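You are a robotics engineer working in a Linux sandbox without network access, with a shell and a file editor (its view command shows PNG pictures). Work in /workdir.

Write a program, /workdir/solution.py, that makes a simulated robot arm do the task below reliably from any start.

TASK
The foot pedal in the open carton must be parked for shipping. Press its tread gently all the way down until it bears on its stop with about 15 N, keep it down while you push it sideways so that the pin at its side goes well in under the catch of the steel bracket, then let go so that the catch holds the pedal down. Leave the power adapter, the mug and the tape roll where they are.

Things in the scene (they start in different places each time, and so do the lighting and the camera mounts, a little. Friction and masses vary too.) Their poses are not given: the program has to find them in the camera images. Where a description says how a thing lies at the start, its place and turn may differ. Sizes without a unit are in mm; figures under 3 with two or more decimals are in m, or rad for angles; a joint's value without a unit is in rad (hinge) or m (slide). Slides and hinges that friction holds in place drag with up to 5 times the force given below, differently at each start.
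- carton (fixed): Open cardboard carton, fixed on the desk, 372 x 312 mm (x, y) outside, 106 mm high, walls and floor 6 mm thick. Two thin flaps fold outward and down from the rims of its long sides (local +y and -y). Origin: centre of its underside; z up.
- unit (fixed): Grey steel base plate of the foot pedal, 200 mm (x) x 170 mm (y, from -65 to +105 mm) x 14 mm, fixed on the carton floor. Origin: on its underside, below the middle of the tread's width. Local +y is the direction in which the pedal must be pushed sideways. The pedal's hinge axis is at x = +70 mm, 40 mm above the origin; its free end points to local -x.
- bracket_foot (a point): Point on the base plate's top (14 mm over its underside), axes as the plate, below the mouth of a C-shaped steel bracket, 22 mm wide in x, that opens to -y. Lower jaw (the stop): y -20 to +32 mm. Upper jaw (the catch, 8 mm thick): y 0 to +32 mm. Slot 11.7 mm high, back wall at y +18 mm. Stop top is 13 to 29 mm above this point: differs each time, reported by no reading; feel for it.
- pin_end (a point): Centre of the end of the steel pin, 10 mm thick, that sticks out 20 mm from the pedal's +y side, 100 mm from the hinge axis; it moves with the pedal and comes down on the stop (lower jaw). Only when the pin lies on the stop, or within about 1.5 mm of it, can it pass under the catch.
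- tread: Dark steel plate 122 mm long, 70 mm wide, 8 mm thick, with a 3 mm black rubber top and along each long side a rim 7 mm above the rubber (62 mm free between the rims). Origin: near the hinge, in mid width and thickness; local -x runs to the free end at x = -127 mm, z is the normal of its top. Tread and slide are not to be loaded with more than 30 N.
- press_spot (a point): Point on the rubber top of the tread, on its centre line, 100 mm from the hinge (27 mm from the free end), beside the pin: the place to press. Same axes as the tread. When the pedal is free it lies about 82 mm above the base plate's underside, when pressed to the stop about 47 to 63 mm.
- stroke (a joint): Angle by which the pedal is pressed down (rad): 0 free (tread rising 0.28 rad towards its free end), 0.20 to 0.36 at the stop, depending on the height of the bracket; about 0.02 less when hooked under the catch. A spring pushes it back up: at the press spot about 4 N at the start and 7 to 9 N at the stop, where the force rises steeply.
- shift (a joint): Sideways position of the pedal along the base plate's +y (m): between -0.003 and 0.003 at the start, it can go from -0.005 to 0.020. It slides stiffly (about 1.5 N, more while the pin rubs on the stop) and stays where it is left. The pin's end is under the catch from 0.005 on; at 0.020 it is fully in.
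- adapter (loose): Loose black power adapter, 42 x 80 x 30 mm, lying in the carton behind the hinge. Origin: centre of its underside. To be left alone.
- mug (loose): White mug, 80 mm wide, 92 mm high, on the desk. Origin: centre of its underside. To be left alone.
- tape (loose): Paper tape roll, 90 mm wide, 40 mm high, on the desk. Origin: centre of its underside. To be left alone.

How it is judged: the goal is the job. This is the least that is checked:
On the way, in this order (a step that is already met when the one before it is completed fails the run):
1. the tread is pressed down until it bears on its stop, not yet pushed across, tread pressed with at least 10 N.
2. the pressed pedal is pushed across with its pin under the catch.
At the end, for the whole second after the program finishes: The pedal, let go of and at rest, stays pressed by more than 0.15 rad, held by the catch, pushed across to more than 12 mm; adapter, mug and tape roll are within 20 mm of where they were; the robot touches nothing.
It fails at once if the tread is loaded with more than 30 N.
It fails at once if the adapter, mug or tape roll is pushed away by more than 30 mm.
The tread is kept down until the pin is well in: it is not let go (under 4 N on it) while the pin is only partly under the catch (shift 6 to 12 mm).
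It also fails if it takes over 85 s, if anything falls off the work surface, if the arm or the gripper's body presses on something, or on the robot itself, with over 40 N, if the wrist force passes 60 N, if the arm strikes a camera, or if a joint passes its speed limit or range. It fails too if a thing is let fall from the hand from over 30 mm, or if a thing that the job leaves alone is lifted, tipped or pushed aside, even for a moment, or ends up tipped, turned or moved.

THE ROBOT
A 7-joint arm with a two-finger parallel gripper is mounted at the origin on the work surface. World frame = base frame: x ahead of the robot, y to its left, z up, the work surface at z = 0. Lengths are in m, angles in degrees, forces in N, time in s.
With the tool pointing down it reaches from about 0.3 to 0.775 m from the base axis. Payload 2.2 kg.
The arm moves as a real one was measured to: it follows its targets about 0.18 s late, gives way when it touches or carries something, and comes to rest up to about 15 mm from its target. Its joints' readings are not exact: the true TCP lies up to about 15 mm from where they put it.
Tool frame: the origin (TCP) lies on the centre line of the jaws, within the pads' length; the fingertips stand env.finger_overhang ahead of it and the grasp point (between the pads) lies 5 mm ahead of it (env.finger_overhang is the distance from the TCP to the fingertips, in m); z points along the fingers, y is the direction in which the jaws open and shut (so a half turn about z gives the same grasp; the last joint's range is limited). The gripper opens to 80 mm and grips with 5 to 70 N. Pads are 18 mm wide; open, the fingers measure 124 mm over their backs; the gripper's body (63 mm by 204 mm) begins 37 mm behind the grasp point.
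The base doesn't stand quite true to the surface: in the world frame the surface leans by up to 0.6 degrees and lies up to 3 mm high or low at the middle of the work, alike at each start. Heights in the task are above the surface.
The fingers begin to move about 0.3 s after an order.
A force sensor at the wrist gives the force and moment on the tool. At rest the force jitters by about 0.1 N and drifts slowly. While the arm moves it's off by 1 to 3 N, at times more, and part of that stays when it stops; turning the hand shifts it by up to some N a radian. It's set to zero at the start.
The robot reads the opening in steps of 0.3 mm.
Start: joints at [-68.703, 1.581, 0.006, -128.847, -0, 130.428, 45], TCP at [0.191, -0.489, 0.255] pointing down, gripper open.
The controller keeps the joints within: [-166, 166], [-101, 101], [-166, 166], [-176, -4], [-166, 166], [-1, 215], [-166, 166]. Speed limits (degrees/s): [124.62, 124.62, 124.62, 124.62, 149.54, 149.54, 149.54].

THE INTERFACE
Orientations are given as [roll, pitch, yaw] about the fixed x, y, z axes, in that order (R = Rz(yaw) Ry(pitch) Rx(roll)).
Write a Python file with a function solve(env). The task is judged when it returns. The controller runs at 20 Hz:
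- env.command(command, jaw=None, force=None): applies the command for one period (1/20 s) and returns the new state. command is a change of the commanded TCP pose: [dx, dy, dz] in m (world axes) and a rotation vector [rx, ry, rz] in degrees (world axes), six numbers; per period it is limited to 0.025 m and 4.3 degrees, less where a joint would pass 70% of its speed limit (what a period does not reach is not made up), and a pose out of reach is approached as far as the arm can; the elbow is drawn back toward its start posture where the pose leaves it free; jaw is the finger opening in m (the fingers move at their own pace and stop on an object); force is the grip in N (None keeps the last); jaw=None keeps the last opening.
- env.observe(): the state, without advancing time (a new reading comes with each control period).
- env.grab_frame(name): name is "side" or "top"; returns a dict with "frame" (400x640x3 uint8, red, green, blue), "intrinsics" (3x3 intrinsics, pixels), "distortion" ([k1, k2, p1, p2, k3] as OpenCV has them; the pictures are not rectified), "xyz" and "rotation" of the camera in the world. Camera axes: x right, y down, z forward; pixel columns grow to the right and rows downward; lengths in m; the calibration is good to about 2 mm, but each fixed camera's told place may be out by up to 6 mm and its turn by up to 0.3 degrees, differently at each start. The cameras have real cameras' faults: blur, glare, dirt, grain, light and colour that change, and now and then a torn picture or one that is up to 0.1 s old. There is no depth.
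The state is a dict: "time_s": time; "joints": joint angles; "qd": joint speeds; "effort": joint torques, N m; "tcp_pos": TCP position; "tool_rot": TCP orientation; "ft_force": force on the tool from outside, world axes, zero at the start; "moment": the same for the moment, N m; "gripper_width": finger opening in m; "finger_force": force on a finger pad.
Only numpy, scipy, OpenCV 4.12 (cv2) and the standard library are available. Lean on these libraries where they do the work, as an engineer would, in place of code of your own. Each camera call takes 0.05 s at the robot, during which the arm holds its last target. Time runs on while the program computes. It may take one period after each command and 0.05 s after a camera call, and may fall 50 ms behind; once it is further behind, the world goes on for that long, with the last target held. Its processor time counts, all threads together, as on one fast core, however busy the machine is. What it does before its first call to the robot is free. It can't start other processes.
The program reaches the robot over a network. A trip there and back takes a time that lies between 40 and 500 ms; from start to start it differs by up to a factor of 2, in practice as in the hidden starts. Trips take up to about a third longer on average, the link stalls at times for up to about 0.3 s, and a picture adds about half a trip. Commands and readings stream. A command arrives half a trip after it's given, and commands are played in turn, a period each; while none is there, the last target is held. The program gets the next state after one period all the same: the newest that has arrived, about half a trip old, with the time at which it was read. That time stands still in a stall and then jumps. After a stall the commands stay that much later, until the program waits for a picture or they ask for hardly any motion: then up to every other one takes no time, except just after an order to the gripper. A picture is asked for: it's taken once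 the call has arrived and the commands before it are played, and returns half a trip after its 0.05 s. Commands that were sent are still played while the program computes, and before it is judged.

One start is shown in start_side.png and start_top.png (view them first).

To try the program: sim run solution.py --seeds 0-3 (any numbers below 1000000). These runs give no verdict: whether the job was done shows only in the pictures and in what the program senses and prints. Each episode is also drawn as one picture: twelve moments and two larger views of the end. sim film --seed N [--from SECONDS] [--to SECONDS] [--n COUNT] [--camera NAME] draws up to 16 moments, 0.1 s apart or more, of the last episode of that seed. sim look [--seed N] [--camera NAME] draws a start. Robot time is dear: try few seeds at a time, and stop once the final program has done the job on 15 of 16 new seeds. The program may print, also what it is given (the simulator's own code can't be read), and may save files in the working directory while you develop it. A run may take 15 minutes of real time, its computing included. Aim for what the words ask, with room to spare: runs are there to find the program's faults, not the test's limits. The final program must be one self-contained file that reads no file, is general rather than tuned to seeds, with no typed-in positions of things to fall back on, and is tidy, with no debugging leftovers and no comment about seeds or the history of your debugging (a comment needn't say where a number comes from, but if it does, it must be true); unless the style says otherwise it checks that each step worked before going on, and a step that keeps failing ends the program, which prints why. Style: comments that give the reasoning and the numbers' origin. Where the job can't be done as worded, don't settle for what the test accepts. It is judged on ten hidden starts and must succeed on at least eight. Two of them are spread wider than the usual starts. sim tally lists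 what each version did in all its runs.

View /workdir/start_side.png

View /workdir/start_top.png

```bash
cd /workdir; ls -la; sim --help; sim run --help; sim look --help; sim film --help; nproc; python3 -V
```

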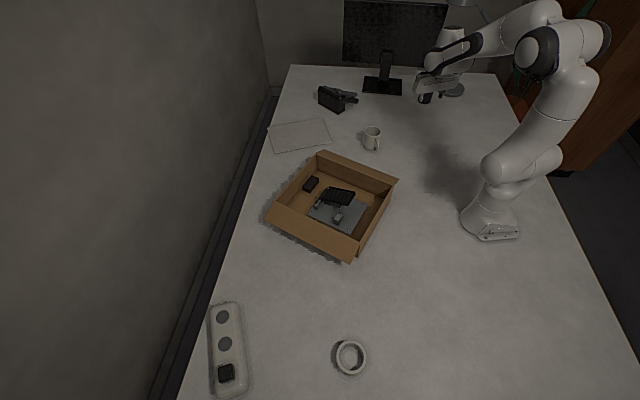

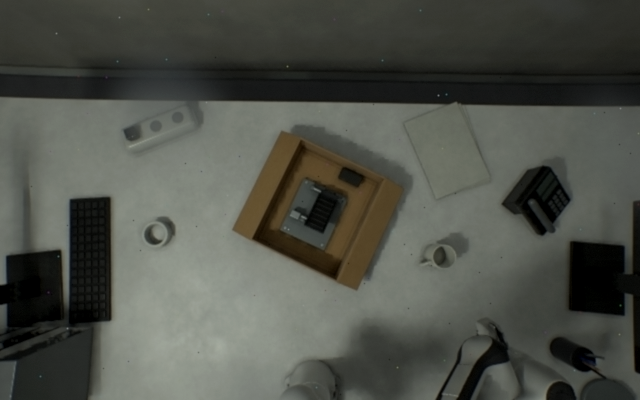

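```text
total 536
drwxr-xr-x  3 agent agent   4096 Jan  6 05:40 .
drwxr-xr-x 23 root  root    4096 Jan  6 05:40 ..
drwxr-xr-x  2 agent agent   4096 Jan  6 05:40 pics
-rw-r--r--  1 agent agent 278909 Jan  1  1970 start_side.png
-rw-r--r--  1 agent agent 251636 Jan  1  1970 start_top.png
usage: sim [-h] {run,look,film,tally} ...

positional arguments:
  {run,look,film,tally}

options:
  -h, --help            show this help message and exit
usage: sim run [-h] [--seeds SEEDS] [--film] program

positional arguments:
  program

options:
  -h, --help     show this help message and exit
  --seeds SEEDS
  --film
usage: sim look [-h] [--seed SEED] [--camera CAMERA]

options:
  -h, --help       show this help message and exit
  --seed SEED
  --camera CAMERA
usage: sim film [-h] [--seed SEED] [--from START] [--to STOP] [--n N]
                [--camera CAMERA]

options:
  -h, --help       show this help message and exit
  --seed SEED
  --from START
  --to STOP
  --n N
  --camera CAMERA
4
Python 3.13.15
```

```bash
cd /workdir; mkdir -p data; cat > grab.py <<'E'
import numpy as np, pickle, time, os
def solve(env):
    s=env.observe(); print(s, env.finger_overhang, [a for a in dir(env) if a[0]!='_'])
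    out={'side':[], 'top':[]}
    for i in range(4):
        for c in out:
            out[c].append(env.grab_frame(c)); print(env.observe()['time_s'])
    for c in out: print({k:v for k,v in out[c][0].items() if k!='frame'})
    n=len(os.listdir('/workdir/data'))
    pickle.dump(out,open('/workdir/data/f_%.5f.pkl'%abs(out['top'][0]['xyz'][0]),'wb'))
E
time sim run grab.py --seeds 0-1; ls data pics; sim look --seed 2; ls pics
```

```text
seed 0: ran (3.29 s)
  peaks (forces smoothed over 0.04 s; joint_speed as a share of its limit): {'wrist_N': 0.07, 'joint_speed': 0.0}
  printed:
    {'time_s': 0.0, 'joints': array([-6.87016363e+01,  1.51604032e+00,  6.78070312e-03, -1.28813724e+02,
           -2.32918490e-06,  1.30420959e+02,  4.50008177e+01]), 'qd': array([-0.18010007, -0.05802076, -0.14408503,  0.00761309,  0.09172589,
            0.29383646,  0.03865733]), 'effort': array([-5.56034702e-02, -2.91214727e+01, -1.29308752e-02,  2.05658236e+01,
            4.72435750e-01,  2.18318079e+00,  1.14687063e-01]), 'tcp_pos': array([ 0.1908553 , -0.48938809,  0.25562005]), 'tool_rot': array([-1.79999821e+02, -9.11938268e-02, -6.86957407e+01]), 'ft_force': array([0., 0., 0.]), 'moment': array([-0.00394992, -0.00255495, -0.0059413 ]), 'finger_force': 0.0, 'gripper_width': 0.080592} 0.0136 ['Unreachable', 'command', 'finger_overhang', 'grab_frame', 'observe']
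    0.1833
    0.425
    0.675
    0.925
    1.1833
    1.4583
    1.7
    1.9167
    {'intrinsics': array([[290.1       ,   0.        , 326.88333333],
           [  0.        , 290.1       , 200.46666667],
           [  0.        ,   0.        ,   1.        ]]), 'distortion': array([0., 0., 0., 0., 0.]), 'xyz': array([0.52814393, 0.7196507 , 0.94317379]), 'rotation': array([-139.46053012,   -0.64664867, -173.18452206])}
    {'intrinsics': array([[355.48888889,   0.        , 319.5       ],
           [  0.        , 355.48888889, 199.5       ],
           [  0.        ,   0.        ,   1.        ]]), 'distortion': array([-0.05,  0.06,  0.  ,  0.  ,  0.  ]), 'xyz': array([ 0.50321958, -0.01165141,  1.21435273]), 'rotation': array([-174.81973491,   -0.35366561,  -90.42184362])}
seed 1: ran (3.33 s)
  peaks (forces smoothed over 0.04 s; joint_speed as a share of its limit): {'wrist_N': 0.07, 'joint_speed': 0.0}
  printed:
    {'time_s': 0.0, 'joints': array([-6.87011792e+01,  1.51645923e+00,  6.14324201e-03, -1.28814179e+02,
            1.26794842e-04,  1.30422168e+02,  4.49999142e+01]), 'qd': array([-0.15418404,  0.00779667,  0.19403986,  0.16093103,  0.11397238,
            0.15931205,  0.08943155]), 'effort': array([-5.46482565e-02, -2.91143650e+01, -9.51394625e-03,  2.05742845e+01,
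            4.78767196e-01,  2.18591065e+00,  1.14575775e-01]), 'tcp_pos': array([ 0.19085419, -0.48938923,  0.25561462]), 'tool_rot': array([-1.79999741e+02, -9.15289757e-02, -6.86951011e+01]), 'ft_force': array([0., 0., 0.]), 'moment': array([ 0.00586294, -0.01341413,  0.00396871]), 'finger_force': 0.0, 'gripper_width': 0.080592} 0.0136 ['Unreachable', 'command', 'finger_overhang', 'grab_frame', 'observe']
    0.1833
    0.425
    0.6833
    0.9333
    1.1917
    1.4417
    1.7
    1.95
    {'intrinsics': array([[290.1       ,   0.        , 326.88333333],
           [  0.        , 290.1       , 200.46666667],
           [  0.        ,   0.        ,   1.        ]]), 'distortion': array([0., 0., 0., 0., 0.]), 'xyz': array([0.5276626 , 0.73403909, 0.95753125]), 'rotation': array([-139.81036364,    0.95464958, -175.3155432 ])}
    {'intrinsics': array([[355.48888889,   0.        , 319.5       ],
           [  0.        , 355.48888889, 199.5       ],
           [  0.        ,   0.        ,   1.        ]]), 'distortion': array([-0.05,  0.06,  0.  ,  0.  ,  0.  ]), 'xyz': array([ 4.85643439e-01, -9.92001496e-04,  1.23530969e+00]), 'rotation': array([-1.74265178e+02, -7.92422743e-02, -9.11521627e+01])}
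2 run
data:
f_0.48564.pkl
f_0.50322.pkl

pics:
picture: /workdir/pics/look_1.png
look_1.png

real	0m6.157s
user	0m0.025s
sys	0m0.004s
```

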